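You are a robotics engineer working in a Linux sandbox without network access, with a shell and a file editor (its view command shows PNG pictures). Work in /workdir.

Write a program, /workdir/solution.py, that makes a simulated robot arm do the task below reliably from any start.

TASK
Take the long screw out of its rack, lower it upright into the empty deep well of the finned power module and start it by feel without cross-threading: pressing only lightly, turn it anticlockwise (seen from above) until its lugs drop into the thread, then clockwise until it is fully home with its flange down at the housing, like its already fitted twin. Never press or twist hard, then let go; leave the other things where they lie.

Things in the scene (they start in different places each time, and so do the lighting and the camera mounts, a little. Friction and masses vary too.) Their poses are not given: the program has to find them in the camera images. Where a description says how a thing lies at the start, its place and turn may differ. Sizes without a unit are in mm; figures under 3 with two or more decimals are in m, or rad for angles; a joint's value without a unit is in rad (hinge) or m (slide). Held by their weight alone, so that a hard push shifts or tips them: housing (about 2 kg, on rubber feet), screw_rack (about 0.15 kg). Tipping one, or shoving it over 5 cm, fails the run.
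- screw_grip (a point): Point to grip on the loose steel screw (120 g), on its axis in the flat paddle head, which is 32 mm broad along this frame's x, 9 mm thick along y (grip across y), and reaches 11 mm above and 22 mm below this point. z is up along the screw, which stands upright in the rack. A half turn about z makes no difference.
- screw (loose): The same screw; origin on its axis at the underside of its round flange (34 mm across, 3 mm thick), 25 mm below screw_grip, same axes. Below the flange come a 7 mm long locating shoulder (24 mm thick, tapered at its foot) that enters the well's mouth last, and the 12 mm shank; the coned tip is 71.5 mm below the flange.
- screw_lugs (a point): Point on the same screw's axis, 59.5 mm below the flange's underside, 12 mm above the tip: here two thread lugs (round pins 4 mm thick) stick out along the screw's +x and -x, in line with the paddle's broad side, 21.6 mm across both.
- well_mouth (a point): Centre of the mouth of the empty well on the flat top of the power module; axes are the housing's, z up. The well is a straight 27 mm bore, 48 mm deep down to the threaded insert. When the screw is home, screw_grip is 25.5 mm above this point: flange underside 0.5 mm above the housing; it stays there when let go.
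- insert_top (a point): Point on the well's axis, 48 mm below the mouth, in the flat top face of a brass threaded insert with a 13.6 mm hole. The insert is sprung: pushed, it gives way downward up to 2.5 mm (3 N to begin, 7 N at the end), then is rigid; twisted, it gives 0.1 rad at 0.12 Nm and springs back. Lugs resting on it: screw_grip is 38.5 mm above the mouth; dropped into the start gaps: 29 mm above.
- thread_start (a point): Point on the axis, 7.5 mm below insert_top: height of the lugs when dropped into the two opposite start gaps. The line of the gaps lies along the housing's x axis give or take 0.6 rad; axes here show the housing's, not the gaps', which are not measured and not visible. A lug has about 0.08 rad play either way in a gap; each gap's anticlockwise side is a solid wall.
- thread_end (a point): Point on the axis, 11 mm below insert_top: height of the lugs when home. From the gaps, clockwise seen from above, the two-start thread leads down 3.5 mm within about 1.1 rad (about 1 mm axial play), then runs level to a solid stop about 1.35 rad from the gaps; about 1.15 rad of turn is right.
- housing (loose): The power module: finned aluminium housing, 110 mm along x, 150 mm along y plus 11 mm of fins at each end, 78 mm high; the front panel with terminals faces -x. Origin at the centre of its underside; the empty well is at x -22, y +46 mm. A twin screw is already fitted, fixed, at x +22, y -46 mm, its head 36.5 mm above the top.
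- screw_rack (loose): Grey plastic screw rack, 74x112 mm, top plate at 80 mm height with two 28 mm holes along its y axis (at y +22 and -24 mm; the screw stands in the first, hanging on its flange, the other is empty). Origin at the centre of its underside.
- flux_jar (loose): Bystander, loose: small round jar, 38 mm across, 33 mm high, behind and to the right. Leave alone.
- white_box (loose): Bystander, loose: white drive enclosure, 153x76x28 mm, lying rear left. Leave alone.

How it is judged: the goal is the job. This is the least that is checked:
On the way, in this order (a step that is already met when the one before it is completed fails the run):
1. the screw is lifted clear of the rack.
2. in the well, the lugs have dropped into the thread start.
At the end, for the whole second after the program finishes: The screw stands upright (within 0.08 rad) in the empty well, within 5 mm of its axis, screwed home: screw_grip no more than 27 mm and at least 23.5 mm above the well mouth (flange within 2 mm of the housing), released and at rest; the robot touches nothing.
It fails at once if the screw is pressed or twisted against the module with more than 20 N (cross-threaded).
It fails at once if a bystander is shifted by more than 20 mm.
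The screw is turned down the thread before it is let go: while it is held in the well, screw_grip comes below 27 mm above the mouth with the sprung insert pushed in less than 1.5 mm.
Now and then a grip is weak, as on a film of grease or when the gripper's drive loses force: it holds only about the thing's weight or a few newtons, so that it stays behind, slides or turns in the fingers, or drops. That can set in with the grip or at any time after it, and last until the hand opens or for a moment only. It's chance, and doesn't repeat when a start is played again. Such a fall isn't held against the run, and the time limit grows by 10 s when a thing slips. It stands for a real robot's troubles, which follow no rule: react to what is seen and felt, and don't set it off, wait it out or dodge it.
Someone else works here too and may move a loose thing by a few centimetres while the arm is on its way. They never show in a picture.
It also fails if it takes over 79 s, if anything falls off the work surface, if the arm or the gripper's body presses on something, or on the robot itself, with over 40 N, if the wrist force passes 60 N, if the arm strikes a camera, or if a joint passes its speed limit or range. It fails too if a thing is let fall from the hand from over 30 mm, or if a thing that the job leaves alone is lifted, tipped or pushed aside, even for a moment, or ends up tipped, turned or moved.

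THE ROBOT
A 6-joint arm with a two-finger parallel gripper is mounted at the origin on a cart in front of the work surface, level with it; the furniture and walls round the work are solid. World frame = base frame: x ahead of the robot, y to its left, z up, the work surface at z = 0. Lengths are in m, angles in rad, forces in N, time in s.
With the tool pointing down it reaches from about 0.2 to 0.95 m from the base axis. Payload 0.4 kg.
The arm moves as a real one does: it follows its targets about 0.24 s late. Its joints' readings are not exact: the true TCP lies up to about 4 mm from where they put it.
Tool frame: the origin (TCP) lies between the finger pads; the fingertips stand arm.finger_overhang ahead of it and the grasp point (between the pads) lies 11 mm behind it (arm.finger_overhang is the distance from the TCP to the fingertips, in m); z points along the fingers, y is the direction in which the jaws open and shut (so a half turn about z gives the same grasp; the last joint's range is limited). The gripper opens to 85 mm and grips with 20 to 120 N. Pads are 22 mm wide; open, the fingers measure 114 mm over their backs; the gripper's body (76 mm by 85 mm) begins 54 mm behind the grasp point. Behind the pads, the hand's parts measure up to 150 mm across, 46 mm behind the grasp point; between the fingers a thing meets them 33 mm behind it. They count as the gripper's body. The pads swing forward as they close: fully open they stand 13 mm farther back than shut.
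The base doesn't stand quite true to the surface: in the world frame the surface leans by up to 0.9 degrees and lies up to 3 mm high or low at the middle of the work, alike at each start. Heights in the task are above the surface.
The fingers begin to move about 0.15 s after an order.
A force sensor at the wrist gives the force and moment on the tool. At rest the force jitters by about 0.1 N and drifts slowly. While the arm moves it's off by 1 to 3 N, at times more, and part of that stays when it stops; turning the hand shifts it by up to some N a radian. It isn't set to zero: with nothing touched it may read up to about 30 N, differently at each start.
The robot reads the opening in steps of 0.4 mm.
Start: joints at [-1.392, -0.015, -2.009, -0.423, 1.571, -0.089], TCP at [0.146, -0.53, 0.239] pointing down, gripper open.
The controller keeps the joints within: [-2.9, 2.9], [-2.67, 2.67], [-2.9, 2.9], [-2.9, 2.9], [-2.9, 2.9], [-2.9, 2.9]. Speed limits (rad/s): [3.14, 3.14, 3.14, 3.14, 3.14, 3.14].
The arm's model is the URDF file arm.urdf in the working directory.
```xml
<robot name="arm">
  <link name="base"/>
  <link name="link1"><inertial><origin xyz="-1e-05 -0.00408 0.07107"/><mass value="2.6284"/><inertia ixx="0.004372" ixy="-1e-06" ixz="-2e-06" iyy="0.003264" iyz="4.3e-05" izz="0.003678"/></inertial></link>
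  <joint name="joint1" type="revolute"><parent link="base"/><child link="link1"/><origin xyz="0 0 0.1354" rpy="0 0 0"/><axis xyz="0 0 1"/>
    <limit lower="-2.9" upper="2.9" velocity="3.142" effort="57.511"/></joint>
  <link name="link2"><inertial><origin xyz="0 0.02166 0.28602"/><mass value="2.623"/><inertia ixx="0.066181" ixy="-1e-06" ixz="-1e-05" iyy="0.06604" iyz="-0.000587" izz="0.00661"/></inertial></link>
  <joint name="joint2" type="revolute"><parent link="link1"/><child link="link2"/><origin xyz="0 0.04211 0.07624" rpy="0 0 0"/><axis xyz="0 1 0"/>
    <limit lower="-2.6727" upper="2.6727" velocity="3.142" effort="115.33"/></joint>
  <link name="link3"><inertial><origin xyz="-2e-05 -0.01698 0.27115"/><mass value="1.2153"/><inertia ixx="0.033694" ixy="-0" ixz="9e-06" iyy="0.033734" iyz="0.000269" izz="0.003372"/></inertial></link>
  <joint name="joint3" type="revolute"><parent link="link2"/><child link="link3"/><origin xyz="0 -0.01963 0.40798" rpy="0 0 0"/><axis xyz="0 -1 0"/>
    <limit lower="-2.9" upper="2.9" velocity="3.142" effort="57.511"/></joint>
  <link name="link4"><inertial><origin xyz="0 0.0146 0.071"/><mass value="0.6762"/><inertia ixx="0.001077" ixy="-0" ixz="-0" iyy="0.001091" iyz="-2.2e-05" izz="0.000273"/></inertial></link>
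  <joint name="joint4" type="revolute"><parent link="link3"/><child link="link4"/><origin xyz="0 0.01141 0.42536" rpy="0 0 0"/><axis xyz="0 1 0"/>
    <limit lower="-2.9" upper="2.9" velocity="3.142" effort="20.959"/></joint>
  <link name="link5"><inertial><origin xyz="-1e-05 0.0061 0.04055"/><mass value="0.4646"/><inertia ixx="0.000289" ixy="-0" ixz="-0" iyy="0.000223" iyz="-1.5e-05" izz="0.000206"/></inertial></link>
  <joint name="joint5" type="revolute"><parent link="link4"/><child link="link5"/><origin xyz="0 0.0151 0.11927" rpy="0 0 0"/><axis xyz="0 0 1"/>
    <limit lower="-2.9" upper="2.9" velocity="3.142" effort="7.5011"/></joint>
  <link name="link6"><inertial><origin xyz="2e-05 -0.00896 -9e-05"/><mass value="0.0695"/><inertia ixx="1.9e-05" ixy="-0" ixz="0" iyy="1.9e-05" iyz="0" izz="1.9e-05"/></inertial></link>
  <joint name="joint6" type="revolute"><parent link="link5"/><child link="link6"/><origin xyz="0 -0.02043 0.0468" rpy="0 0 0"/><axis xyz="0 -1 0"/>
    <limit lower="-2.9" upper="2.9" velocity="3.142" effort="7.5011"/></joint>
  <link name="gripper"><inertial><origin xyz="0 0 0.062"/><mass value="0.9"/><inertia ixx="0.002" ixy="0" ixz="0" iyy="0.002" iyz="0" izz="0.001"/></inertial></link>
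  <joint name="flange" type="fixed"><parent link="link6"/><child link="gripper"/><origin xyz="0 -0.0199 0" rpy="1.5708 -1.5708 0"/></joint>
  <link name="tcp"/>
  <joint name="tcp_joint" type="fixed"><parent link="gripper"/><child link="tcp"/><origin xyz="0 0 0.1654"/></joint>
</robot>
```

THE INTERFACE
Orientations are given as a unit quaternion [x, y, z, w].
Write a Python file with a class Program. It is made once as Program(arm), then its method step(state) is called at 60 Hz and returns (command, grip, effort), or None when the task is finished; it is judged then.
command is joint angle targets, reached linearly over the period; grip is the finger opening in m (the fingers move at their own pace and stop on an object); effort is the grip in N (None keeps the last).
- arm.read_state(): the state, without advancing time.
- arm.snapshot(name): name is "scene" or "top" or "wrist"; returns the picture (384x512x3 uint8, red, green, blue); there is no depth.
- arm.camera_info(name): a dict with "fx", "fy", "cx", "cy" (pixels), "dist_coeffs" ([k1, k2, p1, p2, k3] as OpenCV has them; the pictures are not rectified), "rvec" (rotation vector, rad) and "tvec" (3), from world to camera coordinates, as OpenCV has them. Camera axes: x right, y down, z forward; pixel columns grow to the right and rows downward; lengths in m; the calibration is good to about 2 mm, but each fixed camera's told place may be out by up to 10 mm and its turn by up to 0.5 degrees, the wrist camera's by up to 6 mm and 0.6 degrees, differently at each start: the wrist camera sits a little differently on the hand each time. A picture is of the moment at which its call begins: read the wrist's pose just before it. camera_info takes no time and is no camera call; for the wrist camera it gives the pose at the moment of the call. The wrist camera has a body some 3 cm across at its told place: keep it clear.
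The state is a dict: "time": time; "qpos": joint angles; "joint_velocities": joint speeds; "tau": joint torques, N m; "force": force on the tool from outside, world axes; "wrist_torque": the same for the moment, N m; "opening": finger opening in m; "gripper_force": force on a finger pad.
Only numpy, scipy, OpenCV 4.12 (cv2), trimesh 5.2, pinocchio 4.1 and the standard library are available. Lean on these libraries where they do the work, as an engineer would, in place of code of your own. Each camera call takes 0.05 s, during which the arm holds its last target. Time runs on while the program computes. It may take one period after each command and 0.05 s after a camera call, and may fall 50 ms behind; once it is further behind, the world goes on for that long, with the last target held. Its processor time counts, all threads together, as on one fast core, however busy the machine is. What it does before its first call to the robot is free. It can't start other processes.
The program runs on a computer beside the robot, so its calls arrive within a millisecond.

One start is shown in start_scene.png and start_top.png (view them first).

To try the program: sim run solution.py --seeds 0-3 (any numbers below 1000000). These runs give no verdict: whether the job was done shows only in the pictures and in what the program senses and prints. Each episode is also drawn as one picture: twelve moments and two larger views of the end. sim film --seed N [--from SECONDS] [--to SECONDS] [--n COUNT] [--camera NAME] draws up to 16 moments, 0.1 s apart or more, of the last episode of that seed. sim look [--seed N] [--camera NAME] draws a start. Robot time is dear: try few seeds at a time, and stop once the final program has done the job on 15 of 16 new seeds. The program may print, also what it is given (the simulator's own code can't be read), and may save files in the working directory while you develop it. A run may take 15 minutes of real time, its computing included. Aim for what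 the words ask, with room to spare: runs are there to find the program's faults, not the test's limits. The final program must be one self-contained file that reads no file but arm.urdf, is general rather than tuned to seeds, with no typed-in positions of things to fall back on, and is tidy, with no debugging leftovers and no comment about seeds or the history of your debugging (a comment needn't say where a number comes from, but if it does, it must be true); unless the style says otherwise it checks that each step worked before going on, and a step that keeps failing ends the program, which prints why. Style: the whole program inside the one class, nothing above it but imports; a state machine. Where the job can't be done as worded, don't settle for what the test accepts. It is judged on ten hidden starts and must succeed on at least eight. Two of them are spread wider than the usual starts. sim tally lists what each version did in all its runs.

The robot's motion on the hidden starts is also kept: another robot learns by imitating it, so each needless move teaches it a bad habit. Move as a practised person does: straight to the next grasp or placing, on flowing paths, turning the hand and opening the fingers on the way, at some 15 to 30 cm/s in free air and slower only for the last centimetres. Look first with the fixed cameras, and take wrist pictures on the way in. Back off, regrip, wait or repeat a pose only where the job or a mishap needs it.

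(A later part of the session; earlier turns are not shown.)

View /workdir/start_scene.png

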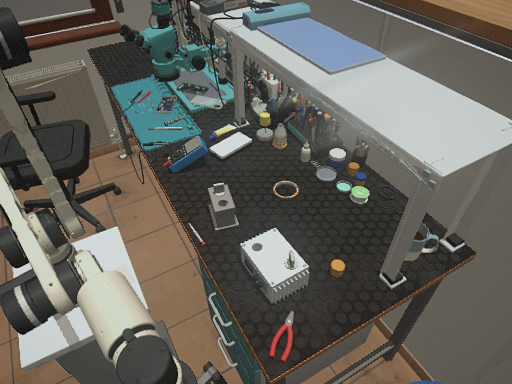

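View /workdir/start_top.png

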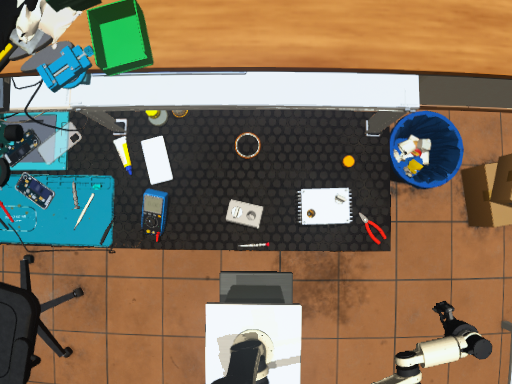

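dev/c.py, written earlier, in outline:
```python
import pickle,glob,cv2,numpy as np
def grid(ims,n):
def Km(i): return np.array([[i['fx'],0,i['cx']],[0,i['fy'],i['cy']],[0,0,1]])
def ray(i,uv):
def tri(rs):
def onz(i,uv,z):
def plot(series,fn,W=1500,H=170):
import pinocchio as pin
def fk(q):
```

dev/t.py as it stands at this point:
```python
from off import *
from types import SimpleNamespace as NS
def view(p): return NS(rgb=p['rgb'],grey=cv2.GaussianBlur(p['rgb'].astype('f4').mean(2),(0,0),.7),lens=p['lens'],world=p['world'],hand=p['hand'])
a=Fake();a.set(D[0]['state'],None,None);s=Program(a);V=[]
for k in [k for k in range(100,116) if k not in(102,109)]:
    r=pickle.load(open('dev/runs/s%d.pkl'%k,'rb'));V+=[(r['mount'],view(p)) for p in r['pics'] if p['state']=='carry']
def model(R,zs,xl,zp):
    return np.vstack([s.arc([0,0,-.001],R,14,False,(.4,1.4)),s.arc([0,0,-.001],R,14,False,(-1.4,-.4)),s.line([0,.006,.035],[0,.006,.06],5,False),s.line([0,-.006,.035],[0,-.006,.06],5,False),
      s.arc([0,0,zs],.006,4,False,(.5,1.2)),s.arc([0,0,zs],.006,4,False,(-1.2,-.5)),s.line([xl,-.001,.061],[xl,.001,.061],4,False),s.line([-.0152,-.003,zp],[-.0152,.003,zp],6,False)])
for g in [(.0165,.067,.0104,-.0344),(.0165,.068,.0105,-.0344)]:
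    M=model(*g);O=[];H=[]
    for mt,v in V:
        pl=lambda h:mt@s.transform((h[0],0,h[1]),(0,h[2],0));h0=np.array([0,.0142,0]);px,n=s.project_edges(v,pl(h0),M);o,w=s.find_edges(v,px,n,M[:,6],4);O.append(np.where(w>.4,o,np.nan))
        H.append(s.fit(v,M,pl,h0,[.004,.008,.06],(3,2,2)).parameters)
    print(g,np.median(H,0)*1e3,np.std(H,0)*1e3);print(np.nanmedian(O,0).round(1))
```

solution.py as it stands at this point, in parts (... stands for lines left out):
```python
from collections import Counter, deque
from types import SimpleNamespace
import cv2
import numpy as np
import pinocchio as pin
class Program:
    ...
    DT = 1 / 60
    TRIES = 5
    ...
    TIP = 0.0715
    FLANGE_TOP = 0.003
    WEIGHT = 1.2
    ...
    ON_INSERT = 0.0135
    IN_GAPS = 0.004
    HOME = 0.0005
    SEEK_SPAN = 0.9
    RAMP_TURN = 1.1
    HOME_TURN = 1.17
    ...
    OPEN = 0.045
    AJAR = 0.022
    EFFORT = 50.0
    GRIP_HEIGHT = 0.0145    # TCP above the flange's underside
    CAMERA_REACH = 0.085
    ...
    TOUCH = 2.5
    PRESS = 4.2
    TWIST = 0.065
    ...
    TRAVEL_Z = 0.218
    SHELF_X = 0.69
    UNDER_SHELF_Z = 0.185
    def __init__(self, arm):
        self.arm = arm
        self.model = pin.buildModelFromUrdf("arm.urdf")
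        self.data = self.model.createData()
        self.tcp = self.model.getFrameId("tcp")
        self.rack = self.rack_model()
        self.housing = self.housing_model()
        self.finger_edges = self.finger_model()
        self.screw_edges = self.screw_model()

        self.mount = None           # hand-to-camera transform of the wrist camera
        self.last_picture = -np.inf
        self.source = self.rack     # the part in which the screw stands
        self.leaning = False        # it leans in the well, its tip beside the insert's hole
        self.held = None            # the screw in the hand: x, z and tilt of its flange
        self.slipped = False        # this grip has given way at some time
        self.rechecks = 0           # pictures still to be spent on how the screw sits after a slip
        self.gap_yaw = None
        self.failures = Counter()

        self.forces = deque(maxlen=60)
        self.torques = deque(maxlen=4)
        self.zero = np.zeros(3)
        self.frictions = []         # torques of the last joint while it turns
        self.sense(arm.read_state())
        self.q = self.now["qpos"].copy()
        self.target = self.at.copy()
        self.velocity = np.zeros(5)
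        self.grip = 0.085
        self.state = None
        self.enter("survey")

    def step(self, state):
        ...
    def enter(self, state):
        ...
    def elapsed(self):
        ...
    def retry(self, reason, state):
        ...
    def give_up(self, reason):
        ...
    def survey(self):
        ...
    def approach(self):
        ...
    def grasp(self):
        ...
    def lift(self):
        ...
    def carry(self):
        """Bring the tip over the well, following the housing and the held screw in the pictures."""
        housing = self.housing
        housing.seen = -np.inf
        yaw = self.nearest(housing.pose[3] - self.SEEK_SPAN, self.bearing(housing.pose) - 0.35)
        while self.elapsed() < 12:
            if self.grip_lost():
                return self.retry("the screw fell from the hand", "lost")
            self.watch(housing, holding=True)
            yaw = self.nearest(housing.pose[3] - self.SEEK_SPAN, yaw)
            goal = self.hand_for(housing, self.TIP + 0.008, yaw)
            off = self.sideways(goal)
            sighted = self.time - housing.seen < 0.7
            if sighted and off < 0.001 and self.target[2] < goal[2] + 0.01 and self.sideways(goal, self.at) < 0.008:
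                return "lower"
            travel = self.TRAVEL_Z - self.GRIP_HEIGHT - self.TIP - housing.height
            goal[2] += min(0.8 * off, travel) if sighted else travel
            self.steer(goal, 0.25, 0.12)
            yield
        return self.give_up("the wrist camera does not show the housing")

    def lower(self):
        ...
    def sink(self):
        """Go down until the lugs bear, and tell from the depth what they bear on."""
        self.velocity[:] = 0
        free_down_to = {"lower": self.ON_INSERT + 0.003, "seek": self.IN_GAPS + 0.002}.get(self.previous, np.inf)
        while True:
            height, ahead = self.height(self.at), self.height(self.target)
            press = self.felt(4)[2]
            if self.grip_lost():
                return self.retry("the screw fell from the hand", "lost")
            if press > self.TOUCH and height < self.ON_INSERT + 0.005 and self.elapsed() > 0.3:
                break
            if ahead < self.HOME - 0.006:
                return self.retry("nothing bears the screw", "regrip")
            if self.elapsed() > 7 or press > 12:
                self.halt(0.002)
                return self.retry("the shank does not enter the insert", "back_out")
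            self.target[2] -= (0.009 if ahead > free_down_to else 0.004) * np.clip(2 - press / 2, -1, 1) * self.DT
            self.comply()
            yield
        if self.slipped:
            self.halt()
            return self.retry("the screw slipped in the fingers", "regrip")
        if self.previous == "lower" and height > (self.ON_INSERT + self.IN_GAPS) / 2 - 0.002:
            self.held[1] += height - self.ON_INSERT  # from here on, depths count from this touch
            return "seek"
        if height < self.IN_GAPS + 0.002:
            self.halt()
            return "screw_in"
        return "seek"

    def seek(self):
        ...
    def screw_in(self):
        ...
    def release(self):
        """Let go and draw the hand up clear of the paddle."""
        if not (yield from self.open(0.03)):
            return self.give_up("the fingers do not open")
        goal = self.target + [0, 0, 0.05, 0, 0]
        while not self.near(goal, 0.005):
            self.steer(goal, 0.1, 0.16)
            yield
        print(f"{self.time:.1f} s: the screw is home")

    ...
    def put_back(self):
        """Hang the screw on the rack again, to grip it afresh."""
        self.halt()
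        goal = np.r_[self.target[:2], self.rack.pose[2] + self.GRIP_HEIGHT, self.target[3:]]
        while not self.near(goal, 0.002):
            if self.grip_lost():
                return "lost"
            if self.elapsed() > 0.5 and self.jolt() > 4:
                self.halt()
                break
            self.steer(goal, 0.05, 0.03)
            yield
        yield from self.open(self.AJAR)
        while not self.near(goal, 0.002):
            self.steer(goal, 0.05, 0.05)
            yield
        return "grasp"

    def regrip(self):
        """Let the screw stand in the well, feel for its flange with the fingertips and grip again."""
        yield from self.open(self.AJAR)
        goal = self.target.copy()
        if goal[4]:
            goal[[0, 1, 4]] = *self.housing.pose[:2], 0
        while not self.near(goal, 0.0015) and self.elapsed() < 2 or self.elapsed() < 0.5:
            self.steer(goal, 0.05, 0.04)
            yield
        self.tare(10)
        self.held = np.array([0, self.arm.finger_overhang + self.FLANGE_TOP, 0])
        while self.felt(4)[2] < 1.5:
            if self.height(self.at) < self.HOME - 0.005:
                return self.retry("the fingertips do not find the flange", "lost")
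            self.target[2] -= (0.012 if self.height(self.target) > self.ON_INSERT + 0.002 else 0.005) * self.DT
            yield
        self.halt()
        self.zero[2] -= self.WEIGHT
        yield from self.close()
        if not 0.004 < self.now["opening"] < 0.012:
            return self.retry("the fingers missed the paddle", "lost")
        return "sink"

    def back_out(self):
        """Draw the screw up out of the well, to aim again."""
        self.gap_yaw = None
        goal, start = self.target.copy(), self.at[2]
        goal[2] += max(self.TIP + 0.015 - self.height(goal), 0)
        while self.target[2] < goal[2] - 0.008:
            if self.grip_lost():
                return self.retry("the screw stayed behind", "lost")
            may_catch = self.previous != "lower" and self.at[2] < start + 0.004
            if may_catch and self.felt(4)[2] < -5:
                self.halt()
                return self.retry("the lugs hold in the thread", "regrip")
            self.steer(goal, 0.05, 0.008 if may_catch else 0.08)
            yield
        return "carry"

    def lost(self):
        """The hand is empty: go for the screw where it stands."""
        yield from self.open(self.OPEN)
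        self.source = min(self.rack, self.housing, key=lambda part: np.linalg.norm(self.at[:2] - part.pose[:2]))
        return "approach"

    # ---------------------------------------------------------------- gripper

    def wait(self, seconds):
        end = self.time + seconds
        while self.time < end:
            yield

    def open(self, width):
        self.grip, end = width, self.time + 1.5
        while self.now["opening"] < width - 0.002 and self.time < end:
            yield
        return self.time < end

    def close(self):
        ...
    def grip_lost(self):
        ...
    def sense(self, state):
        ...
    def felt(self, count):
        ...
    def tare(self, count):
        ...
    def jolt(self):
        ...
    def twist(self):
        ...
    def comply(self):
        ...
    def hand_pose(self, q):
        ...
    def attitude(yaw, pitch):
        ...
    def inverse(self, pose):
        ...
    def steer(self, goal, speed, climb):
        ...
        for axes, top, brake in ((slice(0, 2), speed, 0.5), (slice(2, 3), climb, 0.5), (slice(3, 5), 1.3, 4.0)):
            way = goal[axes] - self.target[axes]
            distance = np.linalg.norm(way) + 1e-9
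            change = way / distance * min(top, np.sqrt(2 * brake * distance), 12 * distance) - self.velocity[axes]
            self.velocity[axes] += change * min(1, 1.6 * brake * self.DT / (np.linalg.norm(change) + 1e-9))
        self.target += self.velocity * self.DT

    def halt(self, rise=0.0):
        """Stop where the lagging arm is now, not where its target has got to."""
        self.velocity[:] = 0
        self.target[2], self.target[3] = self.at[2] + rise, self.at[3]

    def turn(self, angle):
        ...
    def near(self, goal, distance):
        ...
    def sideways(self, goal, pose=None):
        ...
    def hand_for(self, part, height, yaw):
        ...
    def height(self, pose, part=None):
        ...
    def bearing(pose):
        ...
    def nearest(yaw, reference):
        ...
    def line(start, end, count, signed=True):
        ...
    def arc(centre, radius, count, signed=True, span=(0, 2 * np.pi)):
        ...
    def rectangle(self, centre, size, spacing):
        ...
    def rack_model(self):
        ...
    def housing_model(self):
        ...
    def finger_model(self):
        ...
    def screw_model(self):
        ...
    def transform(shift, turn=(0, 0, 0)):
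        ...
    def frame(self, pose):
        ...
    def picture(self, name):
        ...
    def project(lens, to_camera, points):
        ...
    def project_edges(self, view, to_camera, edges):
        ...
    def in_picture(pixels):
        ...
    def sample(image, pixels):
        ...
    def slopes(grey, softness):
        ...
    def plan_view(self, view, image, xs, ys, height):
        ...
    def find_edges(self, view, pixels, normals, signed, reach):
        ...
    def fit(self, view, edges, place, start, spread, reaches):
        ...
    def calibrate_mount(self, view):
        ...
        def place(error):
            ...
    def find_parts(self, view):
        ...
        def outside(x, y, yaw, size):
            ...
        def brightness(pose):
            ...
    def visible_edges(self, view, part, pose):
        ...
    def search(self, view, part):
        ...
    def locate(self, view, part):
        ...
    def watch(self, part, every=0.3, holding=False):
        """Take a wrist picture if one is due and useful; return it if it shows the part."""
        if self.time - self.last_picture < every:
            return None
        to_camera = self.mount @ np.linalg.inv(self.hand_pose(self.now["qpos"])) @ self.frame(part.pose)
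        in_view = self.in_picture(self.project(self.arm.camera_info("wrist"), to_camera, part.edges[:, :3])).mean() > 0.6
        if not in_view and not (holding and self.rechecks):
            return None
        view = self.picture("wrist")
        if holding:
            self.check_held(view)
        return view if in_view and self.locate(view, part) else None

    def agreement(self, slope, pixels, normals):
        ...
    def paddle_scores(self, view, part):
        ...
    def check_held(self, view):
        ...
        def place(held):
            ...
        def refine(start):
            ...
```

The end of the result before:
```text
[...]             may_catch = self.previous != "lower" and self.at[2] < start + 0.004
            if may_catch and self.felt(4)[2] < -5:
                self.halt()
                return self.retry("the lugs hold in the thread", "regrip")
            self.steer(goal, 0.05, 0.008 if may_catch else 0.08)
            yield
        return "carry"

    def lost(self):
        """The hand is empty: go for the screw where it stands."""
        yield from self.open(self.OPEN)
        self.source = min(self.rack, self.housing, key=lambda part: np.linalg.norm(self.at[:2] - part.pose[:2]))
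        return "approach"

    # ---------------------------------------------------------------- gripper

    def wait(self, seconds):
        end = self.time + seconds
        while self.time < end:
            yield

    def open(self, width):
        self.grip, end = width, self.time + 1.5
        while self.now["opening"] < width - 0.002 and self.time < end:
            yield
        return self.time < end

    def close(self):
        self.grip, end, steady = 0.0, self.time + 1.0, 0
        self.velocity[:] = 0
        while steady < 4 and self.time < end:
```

```bash
cd /workdir; python - <<'E'
import pickle,numpy as np
mx=[]
for k in list(range(100,116))+list(range(40,44)):
    L=pickle.load(open('dev/runs/s%d.pkl'%k,'rb'))['log'];F=np.array([l['force'] for l in L])
    mx.append(max(np.linalg.norm(F[i-2:i+1].mean(0)-np.median(F[i-59:i+1],0)) for i,l in enumerate(L) if l['state']=='lower'))
print(np.round(mx,1))
s=open('solution.py').read()
def rep(a,b,n=1):
    global s
    assert s.count(a)==n,(a,s.count(a))
    s=s.replace(a,b)
rep("""            self.watch(housing, holding=True)
""","""            if (self.slipped and self.height(self.at, self.rack) < self.TIP
                    and np.linalg.norm(self.at[:2] - self.rack.pose[:2]) < 0.005):
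                return self.retry("the grip is weak", "put_back")
            self.watch(housing, holding=True)
""")
rep("""        goal = np.r_[self.target[:2], self.rack.pose[2] + self.GRIP_HEIGHT, self.target[3:]]
        while not self.near(goal, 0.002):
            if self.grip_lost""","""        self.target[:2] = self.rack.pose[:2]
        goal = np.r_[self.target[:2], self.rack.pose[2] + self.GRIP_HEIGHT, self.target[3:]]
        while not self.near(goal, 0.002) and self.elapsed() < 4:
            if self.grip_lost""")
rep("""        while not self.near(goal, 0.002):
            self.steer(goal, 0.05, 0.05)
            yield
""","""        yield from self.move(goal, 0.05, 0.002)
""")
rep("""        goal = self.target + [0, 0, 0.05, 0, 0]
        while not self.near(goal, 0.005):
            self.steer(goal, 0.1, 0.16)
            yield
""","""        yield from self.move(self.target + [0, 0, 0.05, 0, 0], 0.16, 0.005)
""")
rep("""        goal = self.target.copy()
        if goal[4]:
            goal[[0, 1, 4]] = *self.housing.pose[:2], 0
        while not self.near(goal, 0.0015) and self.elapsed() < 2 or self.elapsed() < 0.5:
            self.steer(goal, 0.05, 0.04)
            yield
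""","""        if self.target[4]:
            yield from self.move(np.r_[self.housing.pose[:2], self.target[2:4], 0], 0.05, 0.0015)
        yield from self.wait(0.2)
""")
rep("""    def wait(self, seconds):
        end = self.time + seconds
        while self.time < end:
            yield

""","")
rep("""    def halt(self""","""    def move(self, goal, speed, tolerance):
        end = self.time + 2.5
        while not self.near(goal, tolerance) and self.time < end:
            self.steer(goal, speed, speed)
            yield

    def wait(self, seconds):
        end = self.time + seconds
        while self.time < end:
            yield

    def halt(self""")
rep("""        in_view = self.in_picture(self.project(self.arm.camera_info("wrist"), to_camera, part.edges[:, :3])).mean() > 0.6
""","""        outline = self.project(self.arm.camera_info("wrist"), to_camera, part.edges[:, :3])
        in_view = self.in_picture(outline).mean() > 0.6
""")
rep("        self.gap_yaw = None\n        self.failures","        self.gap_yaw = None         # the hand's yaw when the lugs dropped into the gaps\n        self.failures")
rep("""        if self.previous == "lower" and height > (self.ON_INSERT + self.IN_GAPS) / 2 - 0.002:""","""        if self.previous == "lower" and height > self.IN_GAPS + 0.003:""")
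open('solution.py','w').write(s)
E
. ./inj.sh; inj 51-54 "[('carry',0.0,3),('lift',.2,40),('screw_in',.3,10),('carry',1.0,3)]" | grep -v "printed\|held \["
```

```text
[1.1 1.2 0.9 0.8 1.  0.9 1.  0.6 1.5 1.  1.1 1.1 1.  0.9 0.8 1.  1.  0.9
 0.9 1.1]
seed 51: ran (24.6 s, 0.07 s of it while the program computed)
  peaks : {'wrist_N': 2.36, 'joint_speed': 0.5}
    CASE ('carry', 0.0, 3)
    5.8 held-> [-0.1 23.6  2.4]
    11.9 s: the screw slipped in the fingers; trying again
    23.3 s: the screw is home
    survey@0.0 approach@0.1 grasp@4.2 lift@4.7 carry@5.3 lower@7.2 sink@9.4 regrip@11.9 sink@14.2 seek@14.5(h12.9,y-0.90) sink@17.6 screw_in@19.3(h3.5,y0.18) release@22.2(h0.3,y-0.98)
    log 49526 maxF [1.  0.9 4.1]
seed 52: ran (22.6 s, 0.07 s of it while the program computed)
  peaks : {'wrist_N': 3.19, 'joint_speed': 0.37}
    CASE ('carry', 1.0, 3)
    4.3 s: the grip is weak; trying again
    7.5 held-> [ 1.5 21.5 -2.4]
    12.8 s: the screw slipped in the fingers; trying again
    21.3 s: the screw is home
    survey@0.0 approach@0.1 grasp@3.6 lift@4.1 put_back@4.3 grasp@5.1 lift@5.4 carry@6.0 lower@8.6 sink@10.8 regrip@12.8 sink@17.3 screw_in@17.6(h2.8,y-0.90) release@20.2(h0.3,y-1.96)
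    log 52445 maxF [1.4 1.4 4.1]
seed 53: ran (22.9 s, 0.07 s of it while the program computed)
  peaks : {'wrist_N': 7.29, 'joint_speed': 0.55}
    CASE ('screw_in', 0.3, 10)
    15.5 s: the screw slipped in the fingers; trying again
    21.6 s: the screw is home
    survey@0.0 approach@0.1 grasp@3.7 lift@4.2 carry@4.8 lower@6.7 sink@8.5 seek@10.8(h13.5,y-0.90) sink@13.5 screw_in@15.0(h4.0,y0.03) regrip@15.5 sink@17.6 screw_in@17.9(h0.9,y-0.08) release@20.6(h0.4,y-1.12)
    log 52474 maxF [3.8 1.6 8.5]
seed 54: ran (21.97 s, 0.07 s of it while the program computed)
  peaks : {'wrist_N': 5.65, 'joint_speed': 0.36}; upsets: ['housing was moved 30 mm at 8.3 s']
    CASE ('lift', 0.2, 40)
    4.5 s: the grip is weak; trying again
    8.4 s: the well is no longer under the tip; trying again
    20.7 s: the screw is home
    survey@0.0 approach@0.1 grasp@3.7 lift@4.1 put_back@4.5 grasp@5.4 lift@5.7 carry@6.3 lower@8.4 back_out@8.4 carry@8.4 lower@9.4 sink@11.4 seek@13.9(h13.5,y-0.90) sink@15.3 screw_in@16.7(h3.9,y-0.51) release@19.6(h0.9,y-1.66)
    log 52878 maxF [3.4 1.8 5.7]
4 run
```

```bash
cd /workdir; sim run solution.py --seeds 200-215 | grep -v "printed:\|drawn" | sed 's/(forces smoothed.*limit)//'; ls pics/*_20?.png pics/*_21?.png | head -20
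```

```text
seed 200: ran (22.56 s, 0.07 s of it while the program computed)
  peaks : {'wrist_N': 3.12, 'joint_speed': 0.38}
    21.3 s: the screw is home
seed 201: ran (18.87 s, 0.07 s of it while the program computed)
  peaks : {'wrist_N': 2.41, 'joint_speed': 0.35}
    17.6 s: the screw is home
seed 202: ran (20.97 s, 0.07 s of it while the program computed)
  peaks : {'wrist_N': 3.11, 'joint_speed': 0.29}
    19.7 s: the screw is home
seed 203: ran (23.66 s, 0.07 s of it while the program computed)
  peaks : {'wrist_N': 3.19, 'joint_speed': 0.28}; upsets: ['housing was moved 23 mm at 8.0 s']
    8.2 s: the well is no longer under the tip; trying again
    22.4 s: the screw is home
seed 204: ran (20.22 s, 0.07 s of it while the program computed)
  peaks : {'wrist_N': 2.97, 'joint_speed': 0.34}
    18.9 s: the screw is home
seed 205: ran (23.45 s, 0.07 s of it while the program computed)
  peaks : {'wrist_N': 3.55, 'joint_speed': 0.24}; upsets: ['housing was moved 21 mm at 7.9 s']
    5.1 s: the grip is weak; trying again
    8.1 s: the well is no longer under the tip; trying again
    22.1 s: the screw is home
seed 206: ran (20.54 s, 0.07 s of it while the program computed)
  peaks : {'wrist_N': 2.96, 'joint_speed': 0.35}; upsets: ['housing was moved 22 mm at 7.4 s']
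    7.4 s: the well is no longer under the tip; trying again
    19.2 s: the screw is home
seed 207: ran (20.62 s, 0.08 s of it while the program computed)
  peaks : {'wrist_N': 2.89, 'joint_speed': 0.27}; upsets: ['housing was moved 16 mm at 2.0 s']
    19.3 s: the screw is home
seed 208: ran (19.57 s, 0.07 s of it while the program computed)
  peaks : {'wrist_N': 2.69, 'joint_speed': 0.37}
    18.3 s: the screw is home
seed 209: ran (19.73 s, 0.07 s of it while the program computed)
  peaks : {'wrist_N': 3.22, 'joint_speed': 0.47}
    18.4 s: the screw is home
seed 210: ran (22.54 s, 0.07 s of it while the program computed)
  peaks : {'wrist_N': 3.62, 'joint_speed': 0.51}; upsets: ['housing was moved 23 mm at 7.5 s']
    21.2 s: the screw is home
seed 211: ran (22.98 s, 0.07 s of it while the program computed)
  peaks : {'wrist_N': 3.1, 'joint_speed': 0.3}; upsets: ['housing was moved 22 mm at 7.9 s']
    8.1 s: the well is no longer under the tip; trying again
    21.7 s: the screw is home
seed 212: ran (20.16 s, 0.07 s of it while the program computed)
  peaks : {'wrist_N': 3.5, 'joint_speed': 0.56}
    18.9 s: the screw is home
seed 213: ran (19.16 s, 0.07 s of it while the program computed)
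  peaks : {'wrist_N': 3.17, 'joint_speed': 0.44}
    17.9 s: the screw is home
seed 214: ran (22.2 s, 0.07 s of it while the program computed)
  peaks : {'wrist_N': 3.42, 'joint_speed': 0.33}; upsets: ['housing was moved 24 mm at 7.9 s']
    5.2 s: the grip is weak; trying again
    20.9 s: the screw is home
seed 215: ran (20.63 s, 0.07 s of it while the program computed)
  peaks : {'wrist_N': 3.44, 'joint_speed': 0.28}; upsets: ['housing was moved 25 mm at 2.8 s']
    19.3 s: the screw is home
16 run
pics/film_102_200.png
pics/film_102_201.png
pics/film_102_202.png
pics/film_102_203.png
pics/film_102_204.png
pics/film_102_205.png
pics/film_102_206.png
pics/film_102_207.png
pics/film_102_208.png
pics/film_102_209.png
pics/film_102_210.png
pics/film_102_211.png
pics/film_102_212.png
pics/film_102_213.png
pics/film_102_214.png
pics/film_102_215.png
```

View /workdir/pics/film_102_205.png

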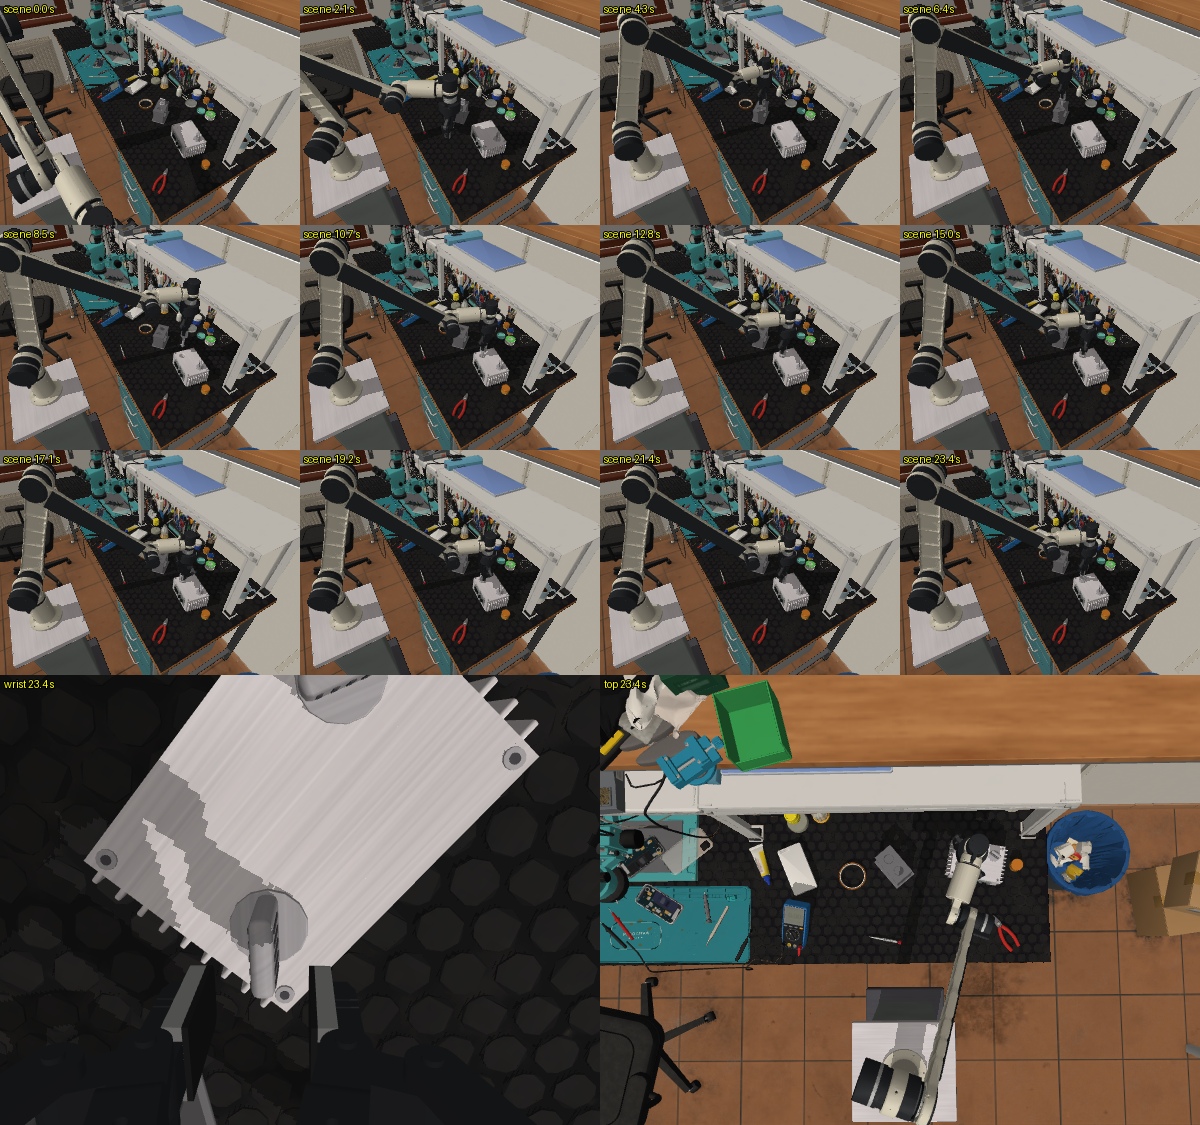

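```bash
cd /workdir; python - <<'E'
import sys;sys.path.insert(0,'dev')
from c import *
cv2.imwrite('dev/a.png',grid([cv2.resize(cv2.imread('pics/film_102_%d.png'%k)[675:1075,30:530],(480,384)) for k in range(200,216)],4))
E
sim tally | tail -25; grep -n -i "seed\|debug\|dev/" solution.py; awk 'length>120' solution.py; wc -l solution.py; rm -f probe.py explore.py trial.py
```

View /workdir/dev/a.png

```text
versions 1-1: 4 runs
version 2, probe.py: 12 runs, on seeds 4-15; peak wrist force 0 N, highest fall 0 mm, largest shift of a thing to be left alone 0 mm
version 3, explore.py: 4 runs, on seeds 0-3; peak wrist force 2 N, highest fall 0 mm, largest shift of a thing to be left alone 0 mm
version 4, trial.py: 2 runs, on seeds 0-1; peak wrist force 2 N, highest fall 0 mm, largest shift of a thing to be left alone 0 mm
version 5, trial.py: 8 runs, on seeds 0-7; peak wrist force 3 N, highest fall 0 mm, largest shift of a thing to be left alone 1 mm
version 6, trial.py: 8 runs, on seeds 7-14; peak wrist force 15 N, highest fall 0 mm, largest shift of a thing to be left alone 1 mm
version 7, trial.py: 8 runs, on seeds 20-27; peak wrist force 16 N, highest fall 111 mm, largest shift of a thing to be left alone 1 mm
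version 8, trial.py: 8 runs, on seeds 30-37; peak wrist force 11 N, highest fall 104 mm, largest shift of a thing to be left alone 1 mm
version 9, trial.py: 16 runs, on seeds 100-115; peak wrist force 7 N, highest fall 0 mm, largest shift of a thing to be left alone 4 mm
version 10, trial.py: 8 runs, on seeds 40-47; peak wrist force 11 N, highest fall 49 mm, largest shift of a thing to be left alone 1 mm
version 11, trial.py: 4 runs, on seeds 47-50; peak wrist force 5 N, highest fall 48 mm, largest shift of a thing to be left alone 1 mm
version 12, trial.py: 4 runs, on seeds 51-54; peak wrist force 7 N, highest fall 1 mm, largest shift of a thing to be left alone 2 mm
version 13, solution.py as it stands: 16 runs, on seeds 200-215; peak wrist force 4 N, highest fall 0 mm, largest shift of a thing to be left alone 1 mm
860 solution.py
```

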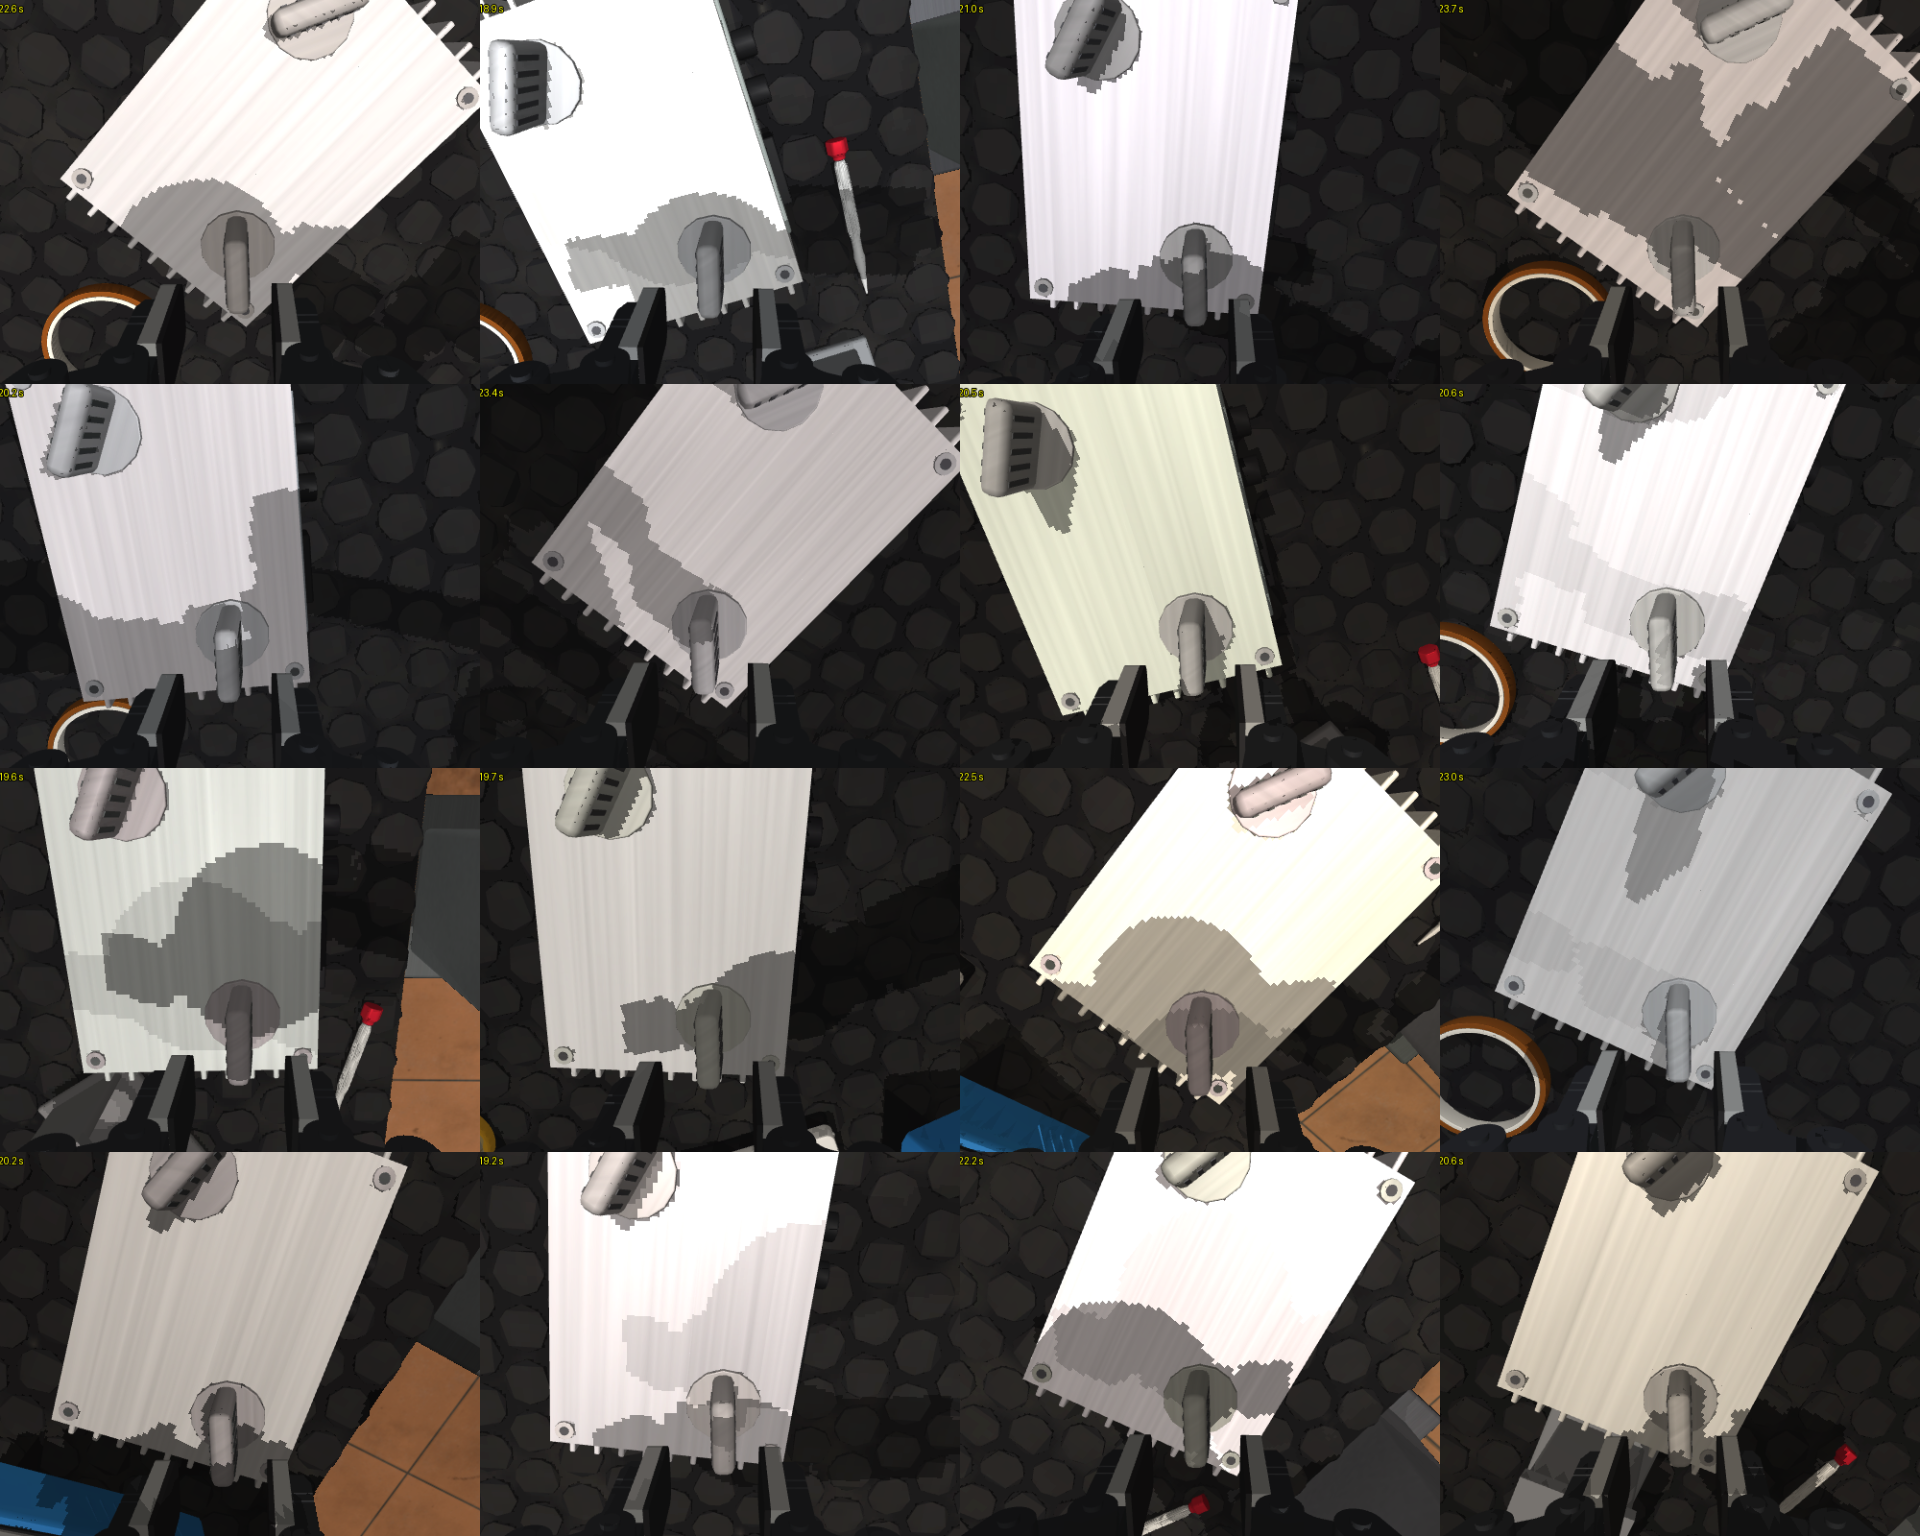

